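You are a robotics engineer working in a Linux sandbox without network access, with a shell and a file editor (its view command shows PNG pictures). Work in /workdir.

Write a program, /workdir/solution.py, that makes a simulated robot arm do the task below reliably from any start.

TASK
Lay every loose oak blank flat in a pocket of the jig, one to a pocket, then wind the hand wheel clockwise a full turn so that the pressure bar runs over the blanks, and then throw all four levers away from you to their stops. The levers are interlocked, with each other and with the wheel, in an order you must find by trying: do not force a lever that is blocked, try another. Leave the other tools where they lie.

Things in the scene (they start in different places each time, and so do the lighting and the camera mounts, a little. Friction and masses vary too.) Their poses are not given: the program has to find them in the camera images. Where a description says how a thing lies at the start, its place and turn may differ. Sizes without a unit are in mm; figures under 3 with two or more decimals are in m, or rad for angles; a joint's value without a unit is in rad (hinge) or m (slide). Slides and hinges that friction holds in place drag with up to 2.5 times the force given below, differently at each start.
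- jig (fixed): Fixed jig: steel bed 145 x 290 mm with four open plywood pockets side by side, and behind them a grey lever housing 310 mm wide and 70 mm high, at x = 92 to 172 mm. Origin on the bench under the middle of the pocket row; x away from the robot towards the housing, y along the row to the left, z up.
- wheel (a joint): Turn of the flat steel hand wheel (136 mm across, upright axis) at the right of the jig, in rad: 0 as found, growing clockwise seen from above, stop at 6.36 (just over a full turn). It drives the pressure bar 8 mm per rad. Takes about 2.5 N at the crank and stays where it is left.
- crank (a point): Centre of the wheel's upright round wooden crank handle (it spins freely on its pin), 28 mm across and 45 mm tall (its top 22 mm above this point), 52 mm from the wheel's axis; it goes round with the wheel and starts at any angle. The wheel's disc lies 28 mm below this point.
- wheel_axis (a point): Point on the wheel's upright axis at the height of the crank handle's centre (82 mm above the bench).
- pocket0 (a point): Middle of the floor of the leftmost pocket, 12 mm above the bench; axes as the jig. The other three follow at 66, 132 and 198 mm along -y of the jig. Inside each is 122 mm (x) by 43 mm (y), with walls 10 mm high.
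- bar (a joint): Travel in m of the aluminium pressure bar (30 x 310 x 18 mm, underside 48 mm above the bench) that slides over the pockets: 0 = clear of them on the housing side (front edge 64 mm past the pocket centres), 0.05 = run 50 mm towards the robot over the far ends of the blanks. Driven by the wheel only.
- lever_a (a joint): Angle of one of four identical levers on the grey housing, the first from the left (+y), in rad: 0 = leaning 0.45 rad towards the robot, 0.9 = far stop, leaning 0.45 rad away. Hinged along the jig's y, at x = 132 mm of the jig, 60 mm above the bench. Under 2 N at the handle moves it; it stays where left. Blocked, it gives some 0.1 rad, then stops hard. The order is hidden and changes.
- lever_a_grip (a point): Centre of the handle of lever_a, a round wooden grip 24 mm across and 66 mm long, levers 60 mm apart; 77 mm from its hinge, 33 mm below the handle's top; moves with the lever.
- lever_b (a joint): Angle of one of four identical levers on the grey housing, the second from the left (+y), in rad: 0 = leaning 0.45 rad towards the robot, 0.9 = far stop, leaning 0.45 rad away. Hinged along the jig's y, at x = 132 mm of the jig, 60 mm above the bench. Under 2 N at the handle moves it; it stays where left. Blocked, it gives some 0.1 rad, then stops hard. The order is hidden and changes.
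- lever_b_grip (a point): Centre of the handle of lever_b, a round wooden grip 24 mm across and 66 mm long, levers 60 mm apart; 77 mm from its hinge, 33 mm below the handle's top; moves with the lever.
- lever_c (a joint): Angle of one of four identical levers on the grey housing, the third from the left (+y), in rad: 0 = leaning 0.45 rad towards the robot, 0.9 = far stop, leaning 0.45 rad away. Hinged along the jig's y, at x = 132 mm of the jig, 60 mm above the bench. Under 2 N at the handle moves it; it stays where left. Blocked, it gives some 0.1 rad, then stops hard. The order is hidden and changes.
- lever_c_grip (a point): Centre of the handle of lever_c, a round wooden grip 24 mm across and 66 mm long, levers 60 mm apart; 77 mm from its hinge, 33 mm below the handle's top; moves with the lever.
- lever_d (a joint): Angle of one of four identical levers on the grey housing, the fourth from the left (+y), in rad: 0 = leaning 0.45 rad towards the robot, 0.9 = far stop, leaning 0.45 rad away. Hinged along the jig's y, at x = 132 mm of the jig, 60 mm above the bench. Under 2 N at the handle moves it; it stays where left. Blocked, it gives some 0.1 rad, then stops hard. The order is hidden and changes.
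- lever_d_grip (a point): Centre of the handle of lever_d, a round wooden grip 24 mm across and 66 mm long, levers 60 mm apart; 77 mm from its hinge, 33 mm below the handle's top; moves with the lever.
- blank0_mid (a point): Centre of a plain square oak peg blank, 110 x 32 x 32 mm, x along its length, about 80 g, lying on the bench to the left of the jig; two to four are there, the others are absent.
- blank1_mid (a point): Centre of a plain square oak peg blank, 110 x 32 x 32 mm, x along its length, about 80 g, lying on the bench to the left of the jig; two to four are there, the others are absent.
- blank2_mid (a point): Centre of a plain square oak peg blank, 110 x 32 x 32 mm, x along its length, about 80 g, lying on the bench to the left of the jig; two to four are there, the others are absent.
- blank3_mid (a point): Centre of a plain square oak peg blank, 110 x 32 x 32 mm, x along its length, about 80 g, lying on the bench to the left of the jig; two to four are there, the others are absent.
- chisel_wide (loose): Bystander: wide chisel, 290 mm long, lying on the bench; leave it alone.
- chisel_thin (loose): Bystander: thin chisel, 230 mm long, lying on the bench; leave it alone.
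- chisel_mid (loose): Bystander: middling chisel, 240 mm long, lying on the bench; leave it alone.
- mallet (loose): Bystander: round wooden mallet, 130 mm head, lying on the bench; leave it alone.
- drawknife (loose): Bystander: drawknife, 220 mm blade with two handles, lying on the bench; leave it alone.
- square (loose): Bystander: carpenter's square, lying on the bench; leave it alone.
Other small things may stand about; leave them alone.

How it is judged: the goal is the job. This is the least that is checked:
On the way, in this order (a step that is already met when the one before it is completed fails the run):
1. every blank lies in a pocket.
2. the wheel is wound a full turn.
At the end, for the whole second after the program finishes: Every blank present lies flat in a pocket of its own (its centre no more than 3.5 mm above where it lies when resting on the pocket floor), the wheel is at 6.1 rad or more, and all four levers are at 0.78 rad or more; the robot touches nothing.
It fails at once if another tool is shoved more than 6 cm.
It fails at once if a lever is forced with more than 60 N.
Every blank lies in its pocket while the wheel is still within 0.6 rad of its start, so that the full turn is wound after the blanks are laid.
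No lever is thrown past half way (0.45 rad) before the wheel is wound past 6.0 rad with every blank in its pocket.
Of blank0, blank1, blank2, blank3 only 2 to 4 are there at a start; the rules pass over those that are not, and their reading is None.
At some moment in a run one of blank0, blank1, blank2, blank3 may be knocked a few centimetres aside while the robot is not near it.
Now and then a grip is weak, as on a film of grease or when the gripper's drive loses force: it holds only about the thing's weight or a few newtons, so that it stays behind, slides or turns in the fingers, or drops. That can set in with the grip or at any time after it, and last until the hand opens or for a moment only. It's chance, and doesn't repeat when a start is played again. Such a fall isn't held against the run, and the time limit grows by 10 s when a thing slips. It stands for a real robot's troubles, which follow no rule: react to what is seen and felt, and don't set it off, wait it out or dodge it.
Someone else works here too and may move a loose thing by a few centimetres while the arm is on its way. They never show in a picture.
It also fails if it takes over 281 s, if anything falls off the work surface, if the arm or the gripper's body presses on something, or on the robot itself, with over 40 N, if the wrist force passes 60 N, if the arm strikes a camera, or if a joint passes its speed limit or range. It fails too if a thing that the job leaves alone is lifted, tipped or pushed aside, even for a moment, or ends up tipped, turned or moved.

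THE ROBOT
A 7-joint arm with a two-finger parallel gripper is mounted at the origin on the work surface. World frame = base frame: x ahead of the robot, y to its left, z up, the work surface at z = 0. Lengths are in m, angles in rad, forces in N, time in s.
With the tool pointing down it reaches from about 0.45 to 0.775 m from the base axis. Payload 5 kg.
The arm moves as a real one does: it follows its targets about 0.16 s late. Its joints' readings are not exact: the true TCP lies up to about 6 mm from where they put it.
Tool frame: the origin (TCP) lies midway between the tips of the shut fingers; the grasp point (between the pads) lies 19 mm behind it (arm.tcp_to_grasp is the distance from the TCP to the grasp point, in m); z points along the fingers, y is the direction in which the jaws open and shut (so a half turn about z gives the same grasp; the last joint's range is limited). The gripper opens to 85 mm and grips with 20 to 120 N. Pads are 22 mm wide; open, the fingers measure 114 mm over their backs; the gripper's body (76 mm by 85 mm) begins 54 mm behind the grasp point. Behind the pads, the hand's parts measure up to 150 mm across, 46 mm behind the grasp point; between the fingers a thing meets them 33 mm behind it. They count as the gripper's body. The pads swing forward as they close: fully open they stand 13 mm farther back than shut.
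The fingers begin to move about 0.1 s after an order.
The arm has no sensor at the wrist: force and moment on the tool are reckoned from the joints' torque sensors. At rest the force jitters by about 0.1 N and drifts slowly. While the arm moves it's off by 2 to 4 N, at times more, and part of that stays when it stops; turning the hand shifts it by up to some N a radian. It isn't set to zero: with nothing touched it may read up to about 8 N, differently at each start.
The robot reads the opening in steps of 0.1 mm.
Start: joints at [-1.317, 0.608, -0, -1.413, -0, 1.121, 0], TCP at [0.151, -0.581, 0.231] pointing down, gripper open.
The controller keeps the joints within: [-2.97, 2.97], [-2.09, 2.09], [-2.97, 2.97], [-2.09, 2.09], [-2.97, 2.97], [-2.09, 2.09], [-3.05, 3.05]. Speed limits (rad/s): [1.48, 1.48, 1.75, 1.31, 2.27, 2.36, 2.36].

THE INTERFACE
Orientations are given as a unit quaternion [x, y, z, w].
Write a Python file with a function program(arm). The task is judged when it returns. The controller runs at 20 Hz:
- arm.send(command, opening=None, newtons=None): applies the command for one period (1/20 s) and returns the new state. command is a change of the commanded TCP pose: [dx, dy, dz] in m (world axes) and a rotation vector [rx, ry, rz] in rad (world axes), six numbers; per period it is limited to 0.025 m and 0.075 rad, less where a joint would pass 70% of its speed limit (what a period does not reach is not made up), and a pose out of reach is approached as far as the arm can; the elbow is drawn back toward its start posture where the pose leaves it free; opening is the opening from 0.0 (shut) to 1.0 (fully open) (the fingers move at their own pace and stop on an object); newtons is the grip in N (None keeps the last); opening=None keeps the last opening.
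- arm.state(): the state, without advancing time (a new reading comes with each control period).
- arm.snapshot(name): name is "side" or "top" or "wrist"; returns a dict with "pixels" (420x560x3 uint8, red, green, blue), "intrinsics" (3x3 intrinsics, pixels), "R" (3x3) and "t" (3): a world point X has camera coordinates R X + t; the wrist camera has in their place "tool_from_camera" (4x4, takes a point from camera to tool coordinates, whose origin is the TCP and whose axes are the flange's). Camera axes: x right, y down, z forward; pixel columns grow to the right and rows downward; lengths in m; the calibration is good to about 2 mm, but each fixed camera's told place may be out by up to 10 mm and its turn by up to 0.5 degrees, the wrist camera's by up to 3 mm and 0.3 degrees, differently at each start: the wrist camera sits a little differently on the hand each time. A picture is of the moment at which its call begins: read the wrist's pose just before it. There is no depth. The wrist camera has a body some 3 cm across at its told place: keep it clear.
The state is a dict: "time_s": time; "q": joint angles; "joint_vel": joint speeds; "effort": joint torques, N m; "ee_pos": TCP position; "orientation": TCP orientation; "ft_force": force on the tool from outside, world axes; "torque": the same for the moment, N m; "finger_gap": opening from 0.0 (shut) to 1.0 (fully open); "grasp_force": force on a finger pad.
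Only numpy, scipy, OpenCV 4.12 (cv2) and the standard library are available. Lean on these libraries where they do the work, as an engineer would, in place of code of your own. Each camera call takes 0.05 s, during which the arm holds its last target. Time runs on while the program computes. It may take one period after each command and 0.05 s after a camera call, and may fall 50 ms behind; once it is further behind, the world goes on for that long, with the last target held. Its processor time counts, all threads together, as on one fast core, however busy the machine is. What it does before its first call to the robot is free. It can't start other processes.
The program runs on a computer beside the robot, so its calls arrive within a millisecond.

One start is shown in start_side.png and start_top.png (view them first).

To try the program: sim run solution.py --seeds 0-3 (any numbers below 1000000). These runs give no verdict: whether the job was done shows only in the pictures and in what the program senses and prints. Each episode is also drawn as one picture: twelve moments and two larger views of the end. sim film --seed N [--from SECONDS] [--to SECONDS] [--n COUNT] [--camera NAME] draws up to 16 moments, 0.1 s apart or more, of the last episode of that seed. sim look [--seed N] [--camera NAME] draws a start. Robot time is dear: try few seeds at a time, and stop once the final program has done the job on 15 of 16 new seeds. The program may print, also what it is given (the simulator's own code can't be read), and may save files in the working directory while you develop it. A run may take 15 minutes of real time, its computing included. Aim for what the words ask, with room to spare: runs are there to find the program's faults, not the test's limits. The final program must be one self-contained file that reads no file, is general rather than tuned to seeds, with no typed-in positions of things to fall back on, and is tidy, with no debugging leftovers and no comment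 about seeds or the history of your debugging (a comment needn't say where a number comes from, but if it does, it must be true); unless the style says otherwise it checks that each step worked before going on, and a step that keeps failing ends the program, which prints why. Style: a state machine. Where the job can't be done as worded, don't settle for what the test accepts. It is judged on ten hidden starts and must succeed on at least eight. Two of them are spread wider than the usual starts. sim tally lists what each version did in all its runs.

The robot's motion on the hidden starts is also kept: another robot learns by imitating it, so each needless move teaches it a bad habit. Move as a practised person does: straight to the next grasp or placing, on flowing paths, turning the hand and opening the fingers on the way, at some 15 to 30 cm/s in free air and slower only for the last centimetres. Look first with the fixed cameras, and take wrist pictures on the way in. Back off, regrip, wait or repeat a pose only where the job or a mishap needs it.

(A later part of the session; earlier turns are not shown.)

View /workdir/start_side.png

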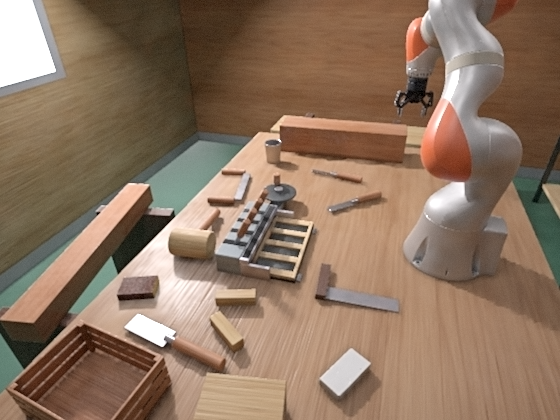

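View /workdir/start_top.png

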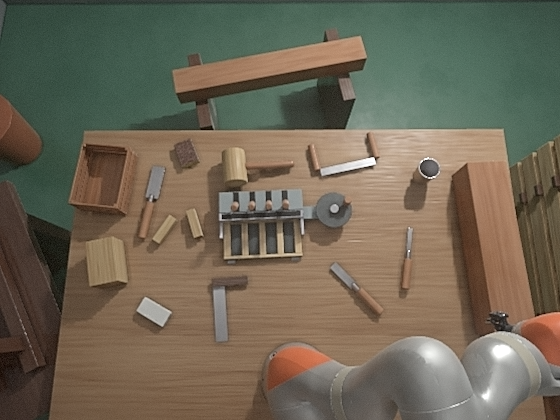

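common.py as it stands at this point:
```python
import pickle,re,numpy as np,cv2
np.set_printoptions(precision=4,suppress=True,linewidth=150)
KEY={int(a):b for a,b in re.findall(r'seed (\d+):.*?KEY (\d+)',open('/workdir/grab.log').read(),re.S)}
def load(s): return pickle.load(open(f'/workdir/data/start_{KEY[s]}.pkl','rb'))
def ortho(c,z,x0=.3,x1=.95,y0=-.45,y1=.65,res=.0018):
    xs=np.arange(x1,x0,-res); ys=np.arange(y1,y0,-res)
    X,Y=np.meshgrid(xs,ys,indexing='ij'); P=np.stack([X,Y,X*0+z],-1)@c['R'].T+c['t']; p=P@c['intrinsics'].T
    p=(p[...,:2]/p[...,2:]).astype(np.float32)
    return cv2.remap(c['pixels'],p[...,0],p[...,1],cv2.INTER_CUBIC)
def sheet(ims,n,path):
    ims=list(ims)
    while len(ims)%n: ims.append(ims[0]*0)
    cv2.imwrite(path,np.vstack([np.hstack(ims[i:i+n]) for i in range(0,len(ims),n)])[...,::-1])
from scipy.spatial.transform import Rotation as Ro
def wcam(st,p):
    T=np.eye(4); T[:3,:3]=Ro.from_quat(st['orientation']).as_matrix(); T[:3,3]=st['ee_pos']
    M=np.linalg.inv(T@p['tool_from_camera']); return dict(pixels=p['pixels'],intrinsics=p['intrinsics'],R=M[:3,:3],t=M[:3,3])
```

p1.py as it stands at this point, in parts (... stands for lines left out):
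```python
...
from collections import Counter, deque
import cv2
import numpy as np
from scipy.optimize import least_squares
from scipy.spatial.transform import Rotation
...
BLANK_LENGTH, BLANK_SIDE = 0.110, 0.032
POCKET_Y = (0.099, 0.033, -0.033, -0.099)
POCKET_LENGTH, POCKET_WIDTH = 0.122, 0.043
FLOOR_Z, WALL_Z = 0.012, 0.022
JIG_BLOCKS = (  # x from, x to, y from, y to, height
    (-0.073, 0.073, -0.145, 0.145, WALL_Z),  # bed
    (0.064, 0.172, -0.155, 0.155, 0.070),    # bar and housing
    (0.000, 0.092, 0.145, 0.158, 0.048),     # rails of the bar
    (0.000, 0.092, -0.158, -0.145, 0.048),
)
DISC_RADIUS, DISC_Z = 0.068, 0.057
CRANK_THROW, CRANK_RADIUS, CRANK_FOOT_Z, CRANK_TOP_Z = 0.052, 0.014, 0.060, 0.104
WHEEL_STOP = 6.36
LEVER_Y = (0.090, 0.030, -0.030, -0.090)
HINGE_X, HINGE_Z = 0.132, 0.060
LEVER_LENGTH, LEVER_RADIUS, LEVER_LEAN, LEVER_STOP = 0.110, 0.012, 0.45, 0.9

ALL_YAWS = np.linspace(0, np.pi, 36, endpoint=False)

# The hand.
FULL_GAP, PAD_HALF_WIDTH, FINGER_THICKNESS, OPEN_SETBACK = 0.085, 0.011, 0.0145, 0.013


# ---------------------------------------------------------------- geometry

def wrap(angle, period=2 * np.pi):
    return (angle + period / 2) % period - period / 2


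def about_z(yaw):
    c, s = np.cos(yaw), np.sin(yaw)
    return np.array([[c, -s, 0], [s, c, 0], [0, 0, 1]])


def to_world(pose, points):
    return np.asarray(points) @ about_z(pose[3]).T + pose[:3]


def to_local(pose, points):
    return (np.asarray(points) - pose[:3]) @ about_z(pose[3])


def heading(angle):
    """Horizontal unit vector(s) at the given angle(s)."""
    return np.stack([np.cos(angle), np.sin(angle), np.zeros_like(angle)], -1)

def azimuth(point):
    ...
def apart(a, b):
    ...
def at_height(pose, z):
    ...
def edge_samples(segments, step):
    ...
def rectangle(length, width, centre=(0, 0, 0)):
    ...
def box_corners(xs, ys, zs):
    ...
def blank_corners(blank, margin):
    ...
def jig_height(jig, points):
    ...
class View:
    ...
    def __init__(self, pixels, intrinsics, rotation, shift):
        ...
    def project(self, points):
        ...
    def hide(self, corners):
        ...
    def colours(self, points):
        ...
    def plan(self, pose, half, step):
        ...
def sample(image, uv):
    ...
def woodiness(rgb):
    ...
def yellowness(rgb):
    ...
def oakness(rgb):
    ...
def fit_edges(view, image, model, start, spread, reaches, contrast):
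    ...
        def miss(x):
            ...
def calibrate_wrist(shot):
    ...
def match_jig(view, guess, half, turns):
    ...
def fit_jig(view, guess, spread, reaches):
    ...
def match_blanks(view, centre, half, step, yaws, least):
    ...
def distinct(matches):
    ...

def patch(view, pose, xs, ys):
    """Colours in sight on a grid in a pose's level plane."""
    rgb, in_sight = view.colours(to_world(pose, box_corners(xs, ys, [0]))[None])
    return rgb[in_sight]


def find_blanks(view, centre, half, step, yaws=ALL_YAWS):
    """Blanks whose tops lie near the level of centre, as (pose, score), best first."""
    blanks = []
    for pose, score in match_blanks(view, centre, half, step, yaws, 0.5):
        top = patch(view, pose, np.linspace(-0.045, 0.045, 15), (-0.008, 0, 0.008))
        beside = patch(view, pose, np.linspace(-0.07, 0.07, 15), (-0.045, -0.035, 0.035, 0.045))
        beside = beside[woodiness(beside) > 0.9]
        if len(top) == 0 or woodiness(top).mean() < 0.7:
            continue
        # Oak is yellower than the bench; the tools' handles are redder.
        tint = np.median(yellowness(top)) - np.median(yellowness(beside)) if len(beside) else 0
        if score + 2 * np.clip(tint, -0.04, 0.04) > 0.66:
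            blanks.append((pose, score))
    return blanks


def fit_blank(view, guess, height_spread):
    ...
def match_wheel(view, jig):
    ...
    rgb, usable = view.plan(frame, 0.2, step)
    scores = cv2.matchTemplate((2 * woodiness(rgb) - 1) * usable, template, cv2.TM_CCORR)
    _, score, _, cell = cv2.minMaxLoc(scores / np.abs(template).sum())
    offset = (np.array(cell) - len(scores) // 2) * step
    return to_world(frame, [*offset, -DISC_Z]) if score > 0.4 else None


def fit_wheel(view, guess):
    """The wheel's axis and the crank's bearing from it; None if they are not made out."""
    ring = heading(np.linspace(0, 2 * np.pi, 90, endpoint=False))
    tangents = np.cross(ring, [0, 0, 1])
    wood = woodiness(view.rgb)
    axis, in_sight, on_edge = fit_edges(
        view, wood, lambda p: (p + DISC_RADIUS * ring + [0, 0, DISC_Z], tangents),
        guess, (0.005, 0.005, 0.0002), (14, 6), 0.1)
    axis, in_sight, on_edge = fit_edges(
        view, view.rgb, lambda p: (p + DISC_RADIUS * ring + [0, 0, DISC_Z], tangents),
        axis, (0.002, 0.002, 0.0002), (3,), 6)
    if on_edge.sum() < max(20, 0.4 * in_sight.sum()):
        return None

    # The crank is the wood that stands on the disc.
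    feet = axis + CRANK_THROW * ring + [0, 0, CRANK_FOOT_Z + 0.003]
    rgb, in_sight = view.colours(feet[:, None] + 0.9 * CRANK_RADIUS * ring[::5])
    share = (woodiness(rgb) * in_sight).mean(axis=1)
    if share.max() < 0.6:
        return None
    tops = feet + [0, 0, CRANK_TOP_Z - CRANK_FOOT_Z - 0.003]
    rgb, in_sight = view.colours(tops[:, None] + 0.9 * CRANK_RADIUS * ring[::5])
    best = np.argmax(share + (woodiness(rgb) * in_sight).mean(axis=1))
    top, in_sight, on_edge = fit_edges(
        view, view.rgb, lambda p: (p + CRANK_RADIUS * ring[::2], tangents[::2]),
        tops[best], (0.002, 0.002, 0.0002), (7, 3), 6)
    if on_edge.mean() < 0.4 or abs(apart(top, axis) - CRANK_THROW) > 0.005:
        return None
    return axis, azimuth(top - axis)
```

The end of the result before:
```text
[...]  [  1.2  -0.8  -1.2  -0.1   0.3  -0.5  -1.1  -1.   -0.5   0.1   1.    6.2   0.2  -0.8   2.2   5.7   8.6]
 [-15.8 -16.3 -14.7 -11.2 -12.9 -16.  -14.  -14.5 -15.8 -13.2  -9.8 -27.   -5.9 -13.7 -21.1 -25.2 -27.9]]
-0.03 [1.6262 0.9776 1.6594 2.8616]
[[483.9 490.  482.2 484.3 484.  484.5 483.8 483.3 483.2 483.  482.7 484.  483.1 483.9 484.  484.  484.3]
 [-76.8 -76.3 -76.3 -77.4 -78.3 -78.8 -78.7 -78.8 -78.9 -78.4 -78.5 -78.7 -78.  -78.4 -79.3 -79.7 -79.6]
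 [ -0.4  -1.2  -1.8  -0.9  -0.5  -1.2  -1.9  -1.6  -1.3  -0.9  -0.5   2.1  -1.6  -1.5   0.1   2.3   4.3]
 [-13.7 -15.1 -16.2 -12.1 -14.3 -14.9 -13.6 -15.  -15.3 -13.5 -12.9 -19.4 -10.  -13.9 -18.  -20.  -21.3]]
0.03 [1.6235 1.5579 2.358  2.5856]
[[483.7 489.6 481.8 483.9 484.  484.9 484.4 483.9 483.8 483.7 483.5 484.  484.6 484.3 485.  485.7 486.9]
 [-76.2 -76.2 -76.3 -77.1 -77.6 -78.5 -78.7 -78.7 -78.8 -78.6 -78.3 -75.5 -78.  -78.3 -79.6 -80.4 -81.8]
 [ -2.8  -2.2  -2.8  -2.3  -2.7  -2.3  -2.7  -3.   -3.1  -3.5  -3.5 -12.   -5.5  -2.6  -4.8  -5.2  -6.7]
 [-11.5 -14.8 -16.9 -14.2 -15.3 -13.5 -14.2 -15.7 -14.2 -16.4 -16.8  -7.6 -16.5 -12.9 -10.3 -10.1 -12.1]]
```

```bash
cd /workdir; python3 - <<'E'
s=open('p1.py').read()
s=s.replace("0.0002)","0)")
s=s.replace('''0.085, 0.011, 0.0145, 0.013
''','''0.085, 0.011, 0.0145, 0.013
BLANK_GAP, CRANK_GAP, PUSH_GAP = 0.046, 0.042, 0.004
GRIP_NEWTONS = 50
BLANK_DEPTH, CRANK_DEPTH = 0.018, 0.021  # TCP below the top of the thing gripped

# The arm.
PERIOD = 0.05
LAG = np.array([0, 0.213, 0.281, 0.207, 0.128, 0.074, 0.042, 0.024, 0.014, 0.007, 0.005, 0.005])
SMOOTHING = 6                 # periods over which a path's corners are rounded
NEAREST, FARTHEST = 0.416, 0.785
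TWIST_RANGE = 3.0             # of the last joint
FAST, STEADY, SLOW, FEELING = 0.28, 0.16, 0.07, 0.025
CARRY_Z, TRAVEL_Z, CLEAR_Z = 0.088, 0.125, 0.205  # with a blank, without, above the levers
GATE_Y = 0.215                # where the lane along the pockets begins, left of the jig
TRIES = 4


class Failure(Exception):
    """A step cannot be done; the message says why."""
''')
s+='''

# ------------------------------------------------------------------ motion

def elbow_angle(pose):
    upper, fore = 0.42, 0.40
    span_squared = pose[0] ** 2 + pose[1] ** 2 + (pose[2] - 0.06) ** 2
    return np.arccos(np.clip((span_squared - upper ** 2 - fore ** 2) / (2 * upper * fore), -1, 1))


def twist(pose):
    """The last joint's angle with the elbow upright."""
    return azimuth(pose) - pose[3]


class Hand:
    """Moves the hand: a lead point runs along straight lines and the smoothed command follows.

    A move returns when the lead point arrives, so successive moves flow into
    each other; settle() waits for the hand itself.
    """

    def __init__(self, arm):
        self.arm = arm
        self.state = arm.state()
        self.lead = np.r_[self.position, azimuth(self.axes[:, 0])]
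        self.trail = deque([self.lead] * SMOOTHING, SMOOTHING)
        self.commands = np.tile(self.lead, (len(LAG), 1))  # newest first
        self.wanted_gap = FULL_GAP
        self.mount = calibrate_wrist(arm.snapshot("wrist"))

    @property
    def position(self):
        return np.array(self.state["ee_pos"])

    @property
    def axes(self):
        return Rotation.from_quat(self.state["orientation"]).as_matrix()

    @property
    def pose(self):
        yaw = self.commands[0, 3]
        return np.r_[self.position, yaw + wrap(azimuth(self.axes[:, 0]) - yaw)]

    @property
    def force(self):
        return np.array(self.state["ft_force"])

    @property
    def gap(self):
        return self.state["finger_gap"] * FULL_GAP

    def step(self, touching=False):
        """Run one control period."""
        self.trail.append(self.lead)
        target = np.mean(self.trail, axis=0)
        radius = np.hypot(*target[:2])
        target[:2] *= np.clip(radius, NEAREST, FARTHEST) / radius
        change = target - self.commands[0]
        change /= max(1, np.linalg.norm(change[:3]) / 0.018, abs(change[3]) / 0.073)
        upright = 0.1 * np.cross(self.axes[:, 2], [0, 0, -1]) * (not touching)
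        before = self.state["time_s"]
        self.state = self.arm.send([*change[:3], *upright[:2], change[3]],
                                   self.wanted_gap / FULL_GAP, GRIP_NEWTONS)
        held = max(0, round((self.state["time_s"] - before) / PERIOD) - 1)
        last = self.commands[0]
        self.commands = np.vstack([last + change, *[last] * held, self.commands])[:len(LAG)]
        if not touching:
            # Motion that the controller cut short is noticed here and sent again.
            error = self.pose - LAG @ self.commands
            slack = np.array([0.0005, 0.0005, 0.0005, 0.004])
            self.commands += 0.5 * (error - np.clip(error, -slack, slack))

    def move(self, goal, speed, stop=None, touching=False):
        """Lead the hand to goal; returns False if stop() ended the move early."""
        while not np.allclose(self.lead, goal, atol=1e-6):
            way = goal - self.lead
            probe = self.lead + 0.01 * way
            duration = max(np.linalg.norm(way[:3]) / speed, abs(way[3]) / 1.35,
                           100 * abs(twist(probe) - twist(self.lead)) / 1.5,
                           100 * abs(elbow_angle(probe) - elbow_angle(self.lead)) / 0.8)
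            self.lead = self.lead + way * min(1, PERIOD / duration)
            self.step(touching)
            if stop and stop():
                return False
        return True

    def settle(self, stop=None, touching=False, within=0.001):
        """Let the hand catch up with the lead point; returns False if stop() came first."""
        for _ in range(SMOOTHING + len(LAG)):
            error = self.pose - self.lead
            if np.linalg.norm(error[:3]) < within and abs(error[3]) < 0.02:
                break
            self.step(touching)
            if stop and stop():
                return False
        return True

    def halt(self, relief=(0, 0, 0)):
        """Stop at once, relief away from where the hand is."""
        self.lead = self.pose + np.r_[relief, 0]
        self.trail.extend([self.lead] * SMOOTHING)

    def resistance(self, direction, newtons):
        """A test for a force against direction, beyond what is read now."""
        rest = self.force
        return lambda: (rest - self.force) @ direction > newtons

    def lower(self, goal):
        """Go down to goal; returns False if something held the hand up."""
        blocked = self.resistance([0, 0, -1], 10)
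        if self.move(goal, SLOW, blocked) and self.settle(blocked):
            return True
        self.halt([0, 0, 0.001])
        return False

    def grip(self):
        """Close the fingers until they stand still."""
        self.wanted_gap = 0
        for period in range(30):
            before = self.gap
            self.step(touching=True)
            if period > 3 and before - self.gap < 0.0003:
                break

    def release(self, gap):
        self.wanted_gap = gap
        for _ in range(20):
            if self.gap > gap - 0.005:
                break
            self.step(touching=True)

    def holds(self, width):
        return abs(self.gap - width) < 0.005

    def look(self):
        """A wrist picture with the hand masked out."""
        state = self.arm.state()
        shot = self.arm.snapshot("wrist")
        axes, position = Rotation.from_quat(state["orientation"]).as_matrix(), state["ee_pos"]
        rotation = (axes @ self.mount[:3, :3]).T
        view = View(shot["pixels"], shot["intrinsics"], rotation,
                    -rotation @ (axes @ self.mount[:3, 3] + position))
        y = state["finger_gap"] * FULL_GAP / 2
        tip = -OPEN_SETBACK * state["finger_gap"] ** 2
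        parts = (box_corners((-0.012, 0.012), (y - 0.001, y + 0.010), (tip, tip - 0.04)),
                 box_corners((-0.012, 0.012), (y, y + 0.017), (tip - 0.012, tip - 0.04)),
                 box_corners((-0.017, 0.017), (y - 0.001, 0.075), (tip - 0.036, -0.1)),
                 box_corners((-0.02, 0.02), (0, 0.045), (-0.085, -0.1)))
        for part in parts:
            for side in (1, -1):
                view.hide(part * [1, side, 1] @ axes.T + position)
        return view


# ------------------------------------------------------------------ the job

def pusher_x(angle, height):
    """Jig x of the TCP when fingers with their tips at height touch a lever at angle."""
    lean = angle - LEVER_LEAN
    if lean < 0:  # the rim of the handle's top meets the fingers
        face = LEVER_LENGTH * np.sin(lean) - LEVER_RADIUS * np.cos(lean)
    else:         # the fingertips meet the handle's side
        face = (height - HINGE_Z) * np.tan(lean) - LEVER_RADIUS / np.cos(lean)
    return HINGE_X + face - PAD_HALF_WIDTH


class Job:
    """The state machine. Each state is a method that returns the next state."""

    def __init__(self, arm):
        self.arm = arm
        self.hand = Hand(arm)
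        self.setbacks = Counter()
        self.jig = None
        self.top_error = np.zeros(3)  # from the top camera's world to the arm's
        self.jig_turn = None          # hand's yaw from the jig's: the camera keeps off the levers
        self.loose = []               # poses of the blanks still to lay, the next one first
        self.filled = set()           # pockets that hold a blank
        self.pocket = None            # pocket for the blank in hand
        self.grip_offset = 0          # TCP from the middle of that blank, along the jig's x
        self.axis = None              # of the wheel
        self.crank_start = None       # bearing of the crank as found
        self.wound = 0
        self.levers_left = set(LEVER_Y)
        self.levers_blocked = set()   # since the last lever was thrown

    def run(self):
        state = self.survey
        try:
            while state:
                state = state()
            print("Done: blanks laid, wheel wound, levers thrown.")
        except Failure as failure:
            self.hand.halt()
            self.hand.step()
            print(f"Stopped in state '{state.__name__}': {failure}.")

    def retry(self, state, reason):
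        """Go on with state after a setback, unless the same one keeps coming."""
        key = reason, len(self.filled)
        self.setbacks[key] += 1
        if self.setbacks[key] >= TRIES:
            raise Failure(f"{reason} ({TRIES} times)")
        print(f"{self.hand.state['time_s']:.1f} s: {reason}")
        return state

    # Places and paths

    def over_jig(self, x, y, z):
        """Hand pose at a point of the jig's frame."""
        return np.r_[to_world(self.jig, [x, y, z]), self.jig[3] + self.jig_turn]

    def seat(self, pocket):
        """Pose of a blank in the middle of a pocket."""
        return np.r_[to_world(self.jig, [0, POCKET_Y[pocket], FLOOR_Z + BLANK_SIDE]), self.jig[3]]

    def pocket_holding(self, blank):
        """The pocket in which a blank lies flat, or None."""
        for pocket in range(len(POCKET_Y)):
            x, y, z = np.abs(to_local(self.seat(pocket), blank[:3]))
            skew = abs(wrap(blank[3] - self.jig[3], np.pi)) * BLANK_LENGTH / 2
            if x < 0.0075 and y + skew < 0.007 and z < 0.004:
                return pocket
        return None

    def next_pocket(self):
        """Use the pockets nearest the blanks, farthest first, so none is carried over another."""
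        free = [pocket for pocket in range(len(POCKET_Y)) if pocket not in self.filled]
        if not free:
            raise Failure("there are more blanks than pockets")
        return free[:len(self.loose)][-1]

    def travel(self, goal, stop=None):
        """Go to goal, by the gate if the way leads into or out of the lane before the levers."""
        hand, start = self.hand, self.hand.lead
        start_in, goal_in = (to_local(self.jig, p[:3])[1] < 0.16 for p in (start, goal))
        if start_in != goal_in:
            inner, outer = (start, goal) if start_in else (goal, start)
            (x0, y0, _), (x1, y1, _) = (to_local(self.jig, p[:3]) for p in (inner, outer))
            y = min(GATE_Y, y1)
            gate = self.over_jig(min(0.01, np.interp(y, (y0, y1), (x0, x1))), y, 0)
            share = apart(gate, inner) / (apart(gate, inner) + apart(gate, outer))
            gate[2:] = goal[2], inner[3] + np.clip(share * (outer[3] - inner[3]), -0.7, 0.7)
            if not hand.move(gate, FAST, stop):
                return False
        return hand.move(goal, FAST, stop)

    def plan_grasp(self, blank):
        """The best grasp of a blank, as (cost, hand pose, grip offset); the pose may be None."""
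        others = [b for b in self.loose if apart(b, blank) > 0.02]
        others += [self.seat(pocket) for pocket in self.filled]
        least_offset = min(0.02, NEAREST - np.hypot(*self.seat(self.next_pocket())[:2]))
        across = BLANK_GAP / 2 + np.linspace(0, FINGER_THICKNESS, 3)
        fingers = box_corners((-0.013, 0, 0.013), (*across, *-across), [0])
        lever_tops = to_world(self.jig, [[0.085, y, 0] for y in LEVER_Y])
        lay_yaw = self.jig[3] + self.jig_turn
        nearest_yaw = lay_yaw + wrap(blank[3] - lay_yaw, np.pi)
        best = np.inf, None, 0
        for yaw in nearest_yaw + np.pi * np.array([-1, 0, 1]):
            for offset in np.unique(np.maximum([-0.03, -0.02, -0.01, 0, 0.01, 0.02], least_offset)):
                pose = np.r_[blank[:3] - offset * heading(yaw) - [0, 0, BLANK_DEPTH], yaw]
                # Near the laying yaw the elbow makes up what the last joint lacks.
                if abs(twist(pose)) > TWIST_RANGE + 0.45 * (abs(yaw - lay_yaw) < 0.5):
                    continue
                if not NEAREST - 0.003 < np.hypot(*pose[:2]) < FARTHEST:
                    continue
                x, y, _ = to_local(pose, lever_tops).T
                if np.any((np.hypot(x - 0.075, y + 0.01) < 0.05) | ((abs(x) < 0.05) & (abs(y) < 0.08))):
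                    continue
                tips = to_world(pose, fingers)
                ground = self.jig[2] + jig_height(self.jig, tips)
                for other in others:
                    x, y, _ = np.abs(to_local(other, tips)).T
                    ground[(x < BLANK_LENGTH / 2) & (y < BLANK_SIDE / 2)] = other[2]
                cost = (100 * np.mean(ground > pose[2] - 0.002) + 200 * abs(offset)
                        + abs(yaw - lay_yaw) + 5 * max(0, abs(twist(pose)) - TWIST_RANGE))
                if cost < best[0]:
                    best = cost, pose, offset
        return best

    # Looking

    def look_from_top(self):
        shot = self.arm.snapshot("top")
        return View(shot["pixels"], shot["intrinsics"], shot["R"], shot["t"] - shot["R"] @ self.top_error)

    def blanks_on_bench(self, top):
        """The blanks to the left of the jig, the nearest first."""
        found = find_blanks(top, to_world(self.jig, [0.03, 0.33, BLANK_SIDE]), 0.42, 0.0032)
        blanks = [pose for pose, _ in found if jig_height(self.jig, pose[:3]) == 0]
        return sorted(blanks[:len(POCKET_Y)], key=lambda pose: apart(pose, self.jig))

    def sight_blanks(self):
        """Update the loose blanks from a wrist picture; tells whether the next one was seen."""
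        view, expected = self.hand.look(), self.loose[0]
        found = [pose for pose, _ in find_blanks(view, expected, 0.16, 0.0032)
                 if all(apart(pose, self.seat(pocket)) > 0.015 for pocket in self.filled)
                 and all(apart(pose, other) > 0.015 for other in self.loose[1:])]
        if not found:
            return False
        nearest = min(found, key=lambda pose: apart(pose, expected))
        on_bench = abs(expected[2] - self.jig[2] - BLANK_SIDE) < 0.005
        fitted = fit_blank(view, nearest, 0.0002 if on_bench else 0.005)
        if fitted is not None:
            self.loose[0] = fitted
        return fitted is not None

    def sight_crank(self):
        """Update the wheel's axis and angle from a wrist picture; tells whether that worked."""
        seen = fit_wheel(self.hand.look(), np.r_[self.axis[:2], self.jig[2]])
        if seen is None:
            return False
        self.axis, bearing = seen
        if self.wound == 0:
            self.crank_start = bearing
        else:
            self.wound += wrap(self.crank_start - bearing - self.wound)
        return True

    def over_crank(self, height, radius=CRANK_THROW):
        """Hand pose over the crank, with the last joint clear of its limit all the way round."""
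        yaw = azimuth(self.axis) + np.clip(self.jig[3] + self.jig_turn - azimuth(self.axis), -2.8, 2.8)
        return np.r_[self.axis + radius * heading(self.crank_start - self.wound) + [0, 0, height], yaw]

    # States

    def survey(self):
        """Find the jig, the wheel and the blanks with the top camera."""
        top = self.look_from_top()
        workspace = np.array([(NEAREST + FARTHEST) / 2, 0, 0, 0])
        rough, score = match_jig(top, workspace, 0.32, np.linspace(-0.6, 0.6, 21))
        self.jig = fit_jig(top, rough, (0.01, 0.01, 0, 0.05), (2, 1.5)) if score > 0.3 else None
        if self.jig is None:
            return self.retry(self.survey, "the jig is not in sight")
        self.axis = match_wheel(top, self.jig)
        if self.axis is None:
            return self.retry(self.survey, "the wheel is not in sight")
        self.crank_start, _ = match_crank(top, self.axis)
        self.loose = self.blanks_on_bench(top)
        if not self.loose:
            return self.retry(self.survey, "no blank is in sight")
        middle = (self.seat(0) + self.seat(self.next_pocket())) / 2
        self.jig_turn = np.copysign(np.pi, azimuth(middle) - self.jig[3])
        return self.cross_jig

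    def cross_jig(self):
        """Swing over the jig towards the blanks and measure it in passing."""
        hand, start = self.hand, self.hand.lead
        end = self.over_jig(0.04, 0.12, CLEAR_Z)
        _, grasp, _ = self.plan_grasp(self.loose[0])
        if grasp is not None:
            end[3] = grasp[3]
        ends = [[np.hypot(*pose[:2]), azimuth(pose), *pose[2:]] for pose in (start, end)]
        periods = max(1.1 * apart(start, end) / FAST, abs(end[3] - start[3]) / 1.3) / PERIOD
        for radius, angle, z, yaw in np.linspace(*ends, int(periods) + 2)[1:]:
            hand.lead = np.r_[radius * heading(angle)[:2], z, yaw]
            hand.step()
        view = hand.look()
        rough, _ = match_jig(view, self.jig, 0.032, [0])
        jig = fit_jig(view, rough, (0.005, 0.005, 0.003, 0.03), (6, 3))
        if jig is None:
            return self.retry(self.cross_jig, "the wrist camera does not make out the jig")
        self.top_error = jig[:3] - self.jig[:3]
        self.loose = [blank + np.r_[self.top_error, 0] for blank in self.loose]
        self.axis = self.axis + self.top_error
        self.jig = jig
        return self.pick

    def pick(self):
        """Go to the next blank, looking at it on the way down, and grip it."""
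        hand = self.hand
        hand.wanted_gap = BLANK_GAP
        self.pocket = self.next_pocket()
        grasp = self.required_grasp()
        self.travel(at_height(grasp, max(TRAVEL_Z, grasp[2] + 0.09)))
        for height, speed in ((0.065, STEADY), (0.036, 0.7 * STEADY)):
            hand.move(grasp + [0, 0, height, 0], speed)
            seen = self.sight_blanks()
            grasp = self.required_grasp()
        if not seen:
            return self.retry(self.search, "a blank is not where it was")
        if apart(hand.lead, grasp) > 0.003 or abs(hand.lead[3] - grasp[3]) > 0.05:
            hand.move(grasp + [0, 0, 0.036, 0], STEADY)
        if not hand.lower(grasp) and hand.position[2] > grasp[2] + 0.008:
            return self.retry(self.search, "the fingers met something beside a blank")
        hand.grip()
        if not hand.holds(BLANK_SIDE):
            return self.retry(self.search, "the grip missed a blank")
        return self.lay

    def required_grasp(self):
        _, grasp, self.grip_offset = self.plan_grasp(self.loose[0])
        if grasp is None:
            raise Failure("a blank lies where the hand cannot take it")
        return grasp

    def lay(self):
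        """Carry the blank to its pocket, set it down and let go."""
        hand = self.hand
        hang = hand.position[2] - self.loose[0][2] + BLANK_SIDE  # TCP above the blank's underside

        def lost():
            return hand.gap < BLANK_SIDE - 0.005

        def above(z):
            return self.over_jig(self.grip_offset, POCKET_Y[self.pocket], z)

        if not (hand.move(at_height(hand.lead, self.jig[2] + CARRY_Z), STEADY, lost)
                and self.travel(above(CARRY_Z), lost)
                and hand.move(above(WALL_Z + hang + 0.018), 0.7 * STEADY, lost)):
            self.loose[0] = at_height(hand.pose, self.loose[0][2])
            hand.halt()
            return self.retry(self.search, "a blank slipped from the fingers")
        view = hand.look()
        held = hand.pose + np.r_[self.grip_offset * heading(hand.pose[3])[:2], BLANK_SIDE - hang, 0]
        view.hide(blank_corners(held, 0.003))
        for pocket in self.filled:
            view.hide(blank_corners(self.seat(pocket), 0.005))
        jig = fit_jig(view, self.jig, (0.002, 0.002, 0.001, 0.005), (9, 3))
        if jig is not None:
            self.jig = jig
        hand.move(above(WALL_Z + hang + 0.011), SLOW)
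        hand.lower(above(FLOOR_Z + hang + 0.001))
        hand.release(BLANK_GAP)
        return self.inspect

    def inspect(self):
        """While the hand rises, check that the blank lies flat in its pocket."""
        hand, seat = self.hand, self.seat(self.pocket)
        hand.move(at_height(hand.lead, TRAVEL_Z), STEADY)
        view = hand.look()
        matches = match_blanks(view, seat, 0.075, 0.0032, seat[3] + np.array([-0.05, 0, 0.05]), 0.4)
        guess = next((pose for pose, _ in matches if apart(pose, seat) < 0.015), seat)
        blank = fit_blank(view, guess, 0.005)
        if blank is None or self.pocket_holding(blank) != self.pocket:
            self.loose[0] = seat
            return self.retry(self.search, "a blank is not seen flat in its pocket")
        return self.count_laid(self.pocket)

    def count_laid(self, pocket):
        self.filled.add(pocket)
        self.loose.pop(0)
        return self.pick if self.loose else self.take_crank

    def search(self):
        """Rise over the place where a blank went astray and find it again."""
        hand, expected = self.hand, self.loose[0]
        if hand.holds(BLANK_SIDE):
            hand.release(BLANK_GAP)
        hand.wanted_gap = BLANK_GAP
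        known = self.loose[1:] + [self.seat(pocket) for pocket in self.filled]
        for z in (TRAVEL_Z, CLEAR_Z + 0.04):
            hand.move(at_height(hand.lead, z), STEADY)
            hand.settle(within=0.02)
            view = hand.look()
            found = distinct([match for ground in (0, FLOOR_Z, WALL_Z) for match in find_blanks(
                view, at_height(expected, self.jig[2] + ground + BLANK_SIDE), 0.07 + z, 0.0032)])
            for guess, _ in found:
                blank = fit_blank(view, guess, 0.005)
                if blank is None or any(apart(blank, other) < 0.02 for other in known):
                    continue
                self.loose[0] = blank
                pocket = self.pocket_holding(blank)
                return self.pick if pocket is None else self.count_laid(pocket)
        raise Failure("a blank has gone out of sight")

    def take_crank(self):
        """Go to the crank, make sure that no blank is left on the bench, and grip it."""
        hand = self.hand
        hand.wanted_gap = CRANK_GAP
        hover = CRANK_TOP_Z + 0.075
        if to_local(self.jig, hand.lead[:3])[1] > -0.16:
            hand.move(self.over_jig(0.01, -0.165, hover), FAST)
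        hand.move(self.over_crank(hover), FAST)
        hand.move(self.over_crank(CRANK_TOP_Z + 0.035), STEADY)
        if not self.sight_crank():
            return self.retry(self.take_crank, "the wrist camera does not make out the crank")
        hand.move(self.over_crank(CRANK_TOP_Z + 0.015), SLOW)
        if not hand.lower(self.over_crank(CRANK_TOP_Z - CRANK_DEPTH)):
            return self.retry(self.leave_crank, "the fingers met something at the crank")
        self.rest_force = hand.force
        hand.wanted_gap = 0
        hand.step()
        if self.wound == 0:
            self.loose = self.blanks_on_bench(self.look_from_top())
            if self.loose:
                return self.retry(self.leave_crank, "a blank is still on the bench")
        hand.grip()
        if not hand.holds(2 * CRANK_RADIUS):
            return self.retry(self.leave_crank, "the grip missed the crank")
        return self.wind

    def wind(self):
        """Lead the crank clockwise until the stop is felt, yielding to sideways force."""
        hand = self.hand
        radius, drag = CRANK_THROW, deque([0], 12)
        while self.wound < WHEEL_STOP + 0.35 and hand.holds(2 * CRANK_RADIUS):
            rate = np.clip(4 * (WHEEL_STOP - self.wound), FEELING / CRANK_THROW, 1.8)
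            self.wound += rate * PERIOD
            # Smoothing and lag pull a circling hand inwards.
            hand.lead = self.over_crank(CRANK_TOP_Z - CRANK_DEPTH, radius * (1 + 0.0075 * rate ** 2))
            hand.step(touching=True)
            outward = heading(azimuth(hand.position - self.axis))
            force = hand.force - self.rest_force
            sideways, against = force @ outward, force @ np.cross([0, 0, 1], outward)
            radius += 2e-5 * (sideways - np.clip(sideways, -3, 3))
            if against > 25 or (self.wound > WHEEL_STOP - 0.2 and against > np.median(drag) + 7):
                break
            drag.append(against)
        hand.halt()
        return self.leave_crank

    def leave_crank(self):
        """Let go, and read the wheel's angle while the hand rises."""
        hand = self.hand
        hand.release(CRANK_GAP)
        hand.move(at_height(hand.lead, self.jig[2] + CRANK_TOP_Z + 0.075), STEADY)
        if not self.loose:
            if self.wound == 0:
                return self.take_crank
            if not self.sight_crank():
                hand.settle()
                return self.retry(self.leave_crank, "the wrist camera does not make out the crank")
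            if self.wound < WHEEL_STOP - 0.12:
                return self.retry(self.take_crank, "the wheel is short of a full turn")
        hand.move(self.over_jig(0.02, -0.15, 0.165), FAST)
        return self.pick if self.loose else self.try_lever

    def try_lever(self):
        """Press the nearest untried lever lightly, and throw it if it gives."""
        hand, height = self.hand, 0.138
        hand.wanted_gap = PUSH_GAP
        untried = self.levers_left - self.levers_blocked
        if not untried:
            self.levers_blocked.clear()
            return self.retry(self.try_lever, "every remaining lever is blocked")
        here = to_local(self.jig, hand.lead[:3])[1]
        y = min(untried, key=lambda y: abs(y - here + 0.005))

        def at(angle, beyond=0):
            return self.over_jig(pusher_x(angle, height) + beyond, y, height)

        if abs(here) < 0.1:
            hand.move(self.over_jig(pusher_x(0, height) - 0.018, here, height), FAST)
        hand.move(at(0, -0.018), STEADY)
        hand.move(at(0), SLOW)
        forward = heading(self.jig[3])
        resisted = hand.resistance(forward, 12)
        strokes = ((at(0.2), FEELING), (at(LEVER_STOP, -0.006), STEADY), (at(LEVER_STOP, 0.008), FEELING))
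        if all(hand.move(goal, speed, resisted, touching=True) for goal, speed in strokes):
            hand.settle(resisted, touching=True)
        reached = to_local(self.jig, hand.position)[0]
        hand.halt(-0.002 * forward)
        if reached > pusher_x(LEVER_STOP - 0.06, height):
            self.levers_left.remove(y)
            self.levers_blocked.clear()
        else:
            self.levers_blocked.add(y)
        return self.try_lever if self.levers_left else self.withdraw

    def withdraw(self):
        """Take the hand off the last lever."""
        hand = self.hand
        hand.move(hand.lead + np.r_[-0.04 * heading(self.jig[3])[:2], 0.05, 0], STEADY)
        hand.settle()
        return None


def program(arm):
    Job(arm).run()
'''
a=s.index("    # The crank is the wood that stands"); b=s.index("    top, in_sight, on_edge")
s=s[:a]+'''    bearing, share = match_crank(view, axis)
    if share < 0.7:
        return None
'''+s[b:]
s=s.replace("tops[best], (0.002","axis + CRANK_THROW * heading(bearing) + [0, 0, CRANK_TOP_Z], (0.002")
s=s.replace('''def fit_wheel(''','''def match_crank(view, axis):
    """The bearing at which wood stands on the disc, and how much of the crank that explains."""
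    bearings = np.linspace(0, 2 * np.pi, 90, endpoint=False)
    ring = heading(bearings)
    outlines = axis + CRANK_THROW * ring[:, None] + 0.9 * CRANK_RADIUS * ring[::5]
    rgb, in_sight = view.colours(np.hstack(
        [outlines + [0, 0, z] for z in np.linspace(CRANK_FOOT_Z + 0.003, CRANK_TOP_Z, 3)]))
    share = np.where(in_sight, woodiness(rgb), 0.5).mean(axis=1)
    return bearings[np.argmax(share)], share.max()


def fit_wheel(''')
s=s.replace("strokes = ((at(0.2), FEELING)","strokes = ((at(0.23), FEELING)")
open('solution.py','w').write(s)
E
cat > rec.py <<'E'


# ---- development recorder
import pickle as _pk
np.set_printoptions(precision=1,suppress=True,linewidth=150)
class _Arm:
    def __init__(s,a): s.a=a; s.log=[]; s.name='init'; s.key=None; s.hook=None; s.job=None
    def state(s): return s.a.state()
    def send(s,c,o=None,n=None):
        if s.hook: o=s.hook(s,o)
        st=s.a.send(c,o,n); s.log.append((s.name,c,o,st)); return st
    def snapshot(s,n):
        p=s.a.snapshot(n)
        if n=='top' and s.key is None: s.key=int(abs(p['t'][0]+p['t'][1])*1e7)
        return p
_HOOK=None
def program(arm):
    a=_Arm(arm); calls=[]; out=[]; G=globals(); a.hook=_HOOK
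    def spy(n):
        f=G.setdefault('_o_'+n,G[n])
        def g(v,*x):
            r=f(v,*x); calls.append((a.name,arm.state()['time_s'],n,v,x,r)); return r
        G[n]=g
    for n in('fit_jig','find_blanks','fit_blank','fit_wheel'): spy(n)
    job=Job(a); a.job=job
    def wrapst(n):
        f=getattr(job,n)
        def g():
            a.name=n; t=arm.state()['time_s']; r=f(); x=''
            if n=='inspect':
                b=[c for c in calls if c[2]=='fit_blank'][-1][5]
                x=None if b is None else to_local(job.seat(job.pocket),b[:3])*1000
            if n in('cross_jig','lay'): x=job.jig*1000
            if n in('wind','leave_crank'): x=round(job.wound,3)
            if n=='try_lever': x=to_local(job.jig,job.hand.position)[:2]*1000
            out.append(f'{n}@{t:.1f} {x}'); return r
        g.__name__=n; setattr(job,n,g)
    for n in 'survey cross_jig pick lay inspect search take_crank wind leave_crank try_lever withdraw'.split(): wrapst(n)
    try: job.run()
    finally:
        end={n:arm.snapshot(n) for n in('top','side','wrist')}
        print('KEY',a.key,'filled',job.filled,'maxq7 %.4f maxq4 %.3f'%tuple(np.abs([l[3]['q'] for l in a.log]).max(0)[[6,3]])); print(' | '.join(out))
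        for c in calls:
            c[3].rgb=c[3].rgb.astype(np.uint8); c[3].usable=c[3].usable.astype(np.uint8)
        _pk.dump(dict(log=a.log,calls=[(*c[:3],{k:c[3].__dict__[k] for k in('rgb','usable','matrix','offset','eye')},*c[4:]) for c in calls],end=end,jig=job.jig,axis=job.axis,err=job.top_error),open(f'data/run_{a.key}.pkl','wb'))
E
cat > go.sh <<'E'
cd /workdir; cat solution.py rec.py $2 > dev.py; sim run dev.py --seeds $1 | tee -a runs.log | sed 's/(forces smoothed.*limit)//' | grep -v printed:
E
cat >> common.py <<'E'
def run(s):
    K={int(a):b for a,b in re.findall(r'seed (\d+): .*?KEY (\d+)',open('/workdir/runs.log').read(),re.S)}
    return pickle.load(open(f'/workdir/data/run_{K[s]}.pkl','rb'))
def mkview(d):
    import solution
    v=solution.View.__new__(solution.View); v.__dict__.update(d); v.rgb=np.float32(v.rgb); v.usable=np.float32(v.usable); return v
E
cat > show.py <<'E'
from common import *; from solution import *; import sys
r=run(int(sys.argv[1])); t0,t1=(map(float,sys.argv[2:4]) if len(sys.argv)>2 else (0.6,999)); ims={}
for st,t,n,d,x,res in r['calls']:
    if not t0<=t<=t1: continue
    v=mkview(d); k=id(d['rgb'])
    if k not in ims:
        im=d['rgb'].copy(); im[d['usable']==0,2]=140; cv2.putText(im,f'{st} {t:.1f}',(5,18),0,.6,(255,255,255),2); ims[k]=im
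    im=ims[k]; P=lambda p,c:cv2.polylines(im,[np.int32(v.project(p)*16)],True,c,1,16,4)
    rect=lambda p,l=.11,w=.032,c=(0,0,0):to_world(p,[q[0] for q in rectangle(l,w,c)])
    print(st,round(t,2),n,res)
    if res is None: continue
    if n=='fit_jig': [P(rect(res,.122,.043,(0,y,.022)),(0,255,0)) for y in POCKET_Y]
    if n=='find_blanks': [P(rect(p),(255,0,0)) for p,_ in res]
    if n=='fit_blank': P(rect(res),(0,255,0))
    if n=='fit_wheel':
        g=heading(np.linspace(0,6.28,40)); P(res[0]+.068*g+[0,0,DISC_Z],(0,255,0)); P(res[0]+.052*heading(res[1])+.014*g+[0,0,.104],(0,255,0))
sheet(ims.values(),4 if len(ims)>9 else 3,'a.png')
E
bash go.sh 0; python3 show.py 0
```

View /workdir/a.png

```text
seed 0: ran (57.2 s)
  peaks : {'wrist_N': 25.46, 'joint_speed': 0.57}; upsets: ['blank1 knocked at 51.3 s']
    20.1 s: a blank is not seen flat in its pocket
    Done: blanks laid, wheel wound, levers thrown.
    KEY 5766736 filled {0, 1, 2} maxq7 3.0384 maxq4 1.875
    survey@0.1  | cross_jig@0.1 [483.5 -78.4  -2.4 -14.5] | pick@3.0  | lay@6.0 [483.3 -78.8  -2.5 -14.5] | inspect@9.3 [-0.1  0.2  1.5] | pick@10.0  | lay@14.8 [483.8 -79.8  -1.9 -15.1] | inspect@19.4 [-1.4 -6.8  2.3] | search@20.1  | pick@20.4  | lay@24.4 [483.8 -79.8  -1.9 -15.1] | inspect@28.3 [0.4 0.1 0.7] | take_crank@29.0  | wind@32.3 6.514 | leave_crank@36.5 6.36 | try_lever@37.8 [ 72. -90.] | try_lever@39.2 [ 71.4 -30. ] | try_lever@40.7 [72.5 30.1] | try_lever@42.2 [150.1  90. ] | try_lever@45.1 [149.8  30.1] | try_lever@48.4 [149.7 -30. ] | try_lever@51.6 [149.2 -89.9] | withdraw@54.9 
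seed 0 drawn, picture: /workdir/pics/film_51_0.png
1 run
cross_jig 3.05 fit_jig [ 0.4835 -0.0784 -0.0024 -0.0145]
pick 4.4 find_blanks [(array([0.5627, 0.23  , 0.0296, 1.2217]), 0.9313937425613403)]
pick 4.4 fit_blank [0.5623 0.2312 0.0295 1.2121]
pick 4.75 find_blanks [(array([0.5654, 0.2302, 0.0295, 1.2217]), 0.8160005211830139)]
pick 4.75 fit_blank [0.5624 0.2312 0.0294 1.2133]
lay 8.25 fit_jig [ 0.4833 -0.0788 -0.0025 -0.0145]
inspect 10.0 fit_blank [ 0.4827 -0.1116  0.043  -0.0184]
pick 13.25 find_blanks [(array([0.565 , 0.3417, 0.0296, 0.1745]), 0.8865408897399902)]
pick 13.25 fit_blank [0.5642 0.341  0.0295 0.1922]
pick 13.6 find_blanks [(array([0.5642, 0.341 , 0.0295, 0.1745]), 0.8965240716934204)]
pick 13.6 fit_blank [0.5643 0.3408 0.0295 0.1919]
lay 18.45 fit_jig [ 0.4838 -0.0798 -0.0019 -0.0151]
inspect 20.15 fit_blank [ 0.4829 -0.0536  0.0444 -0.0058]
search 20.35 find_blanks [(array([ 0.4875, -0.0468,  0.0301,  0.    ]), 0.915640115737915), (array([0.4715, 0.046 , 0.0301, 0.    ]), 0.673473060131073)]
search 20.35 find_blanks [(array([0.4667, 0.0448, 0.0421, 0.0873]), 0.6743065714836121)]
search 20.35 find_blanks []
search 20.35 fit_blank [ 0.4835 -0.0466  0.0422 -0.0132]
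pick 22.85 find_blanks [(array([0.524 , 0.482 , 0.0296, 2.5307]), 0.88170325756073)]
pick 22.85 fit_blank [0.5252 0.4819 0.0296 2.517 ]
pick 23.2 find_blanks [(array([0.5252, 0.4819, 0.0296, 2.5307]), 0.8703902363777161)]
pick 23.2 fit_blank [0.5251 0.4819 0.0296 2.5193]
lay 27.3 fit_jig None
inspect 29.0 fit_blank [ 0.4857  0.0193  0.0428 -0.0206]
take_crank 30.7 fit_wheel (array([ 0.5706, -0.3485, -0.0019]), np.float64(1.7613898245251078))
take_crank 32.05 find_blanks [(array([0.49  , 0.0193, 0.0301, 0.    ]), 0.918319582939148), (array([ 0.49  , -0.0479,  0.0301,  0.    ]), 0.7592397928237915)]
leave_crank 37.3 fit_wheel (array([ 0.5707, -0.3479, -0.0019]), np.float64(1.6841808576084238))
```

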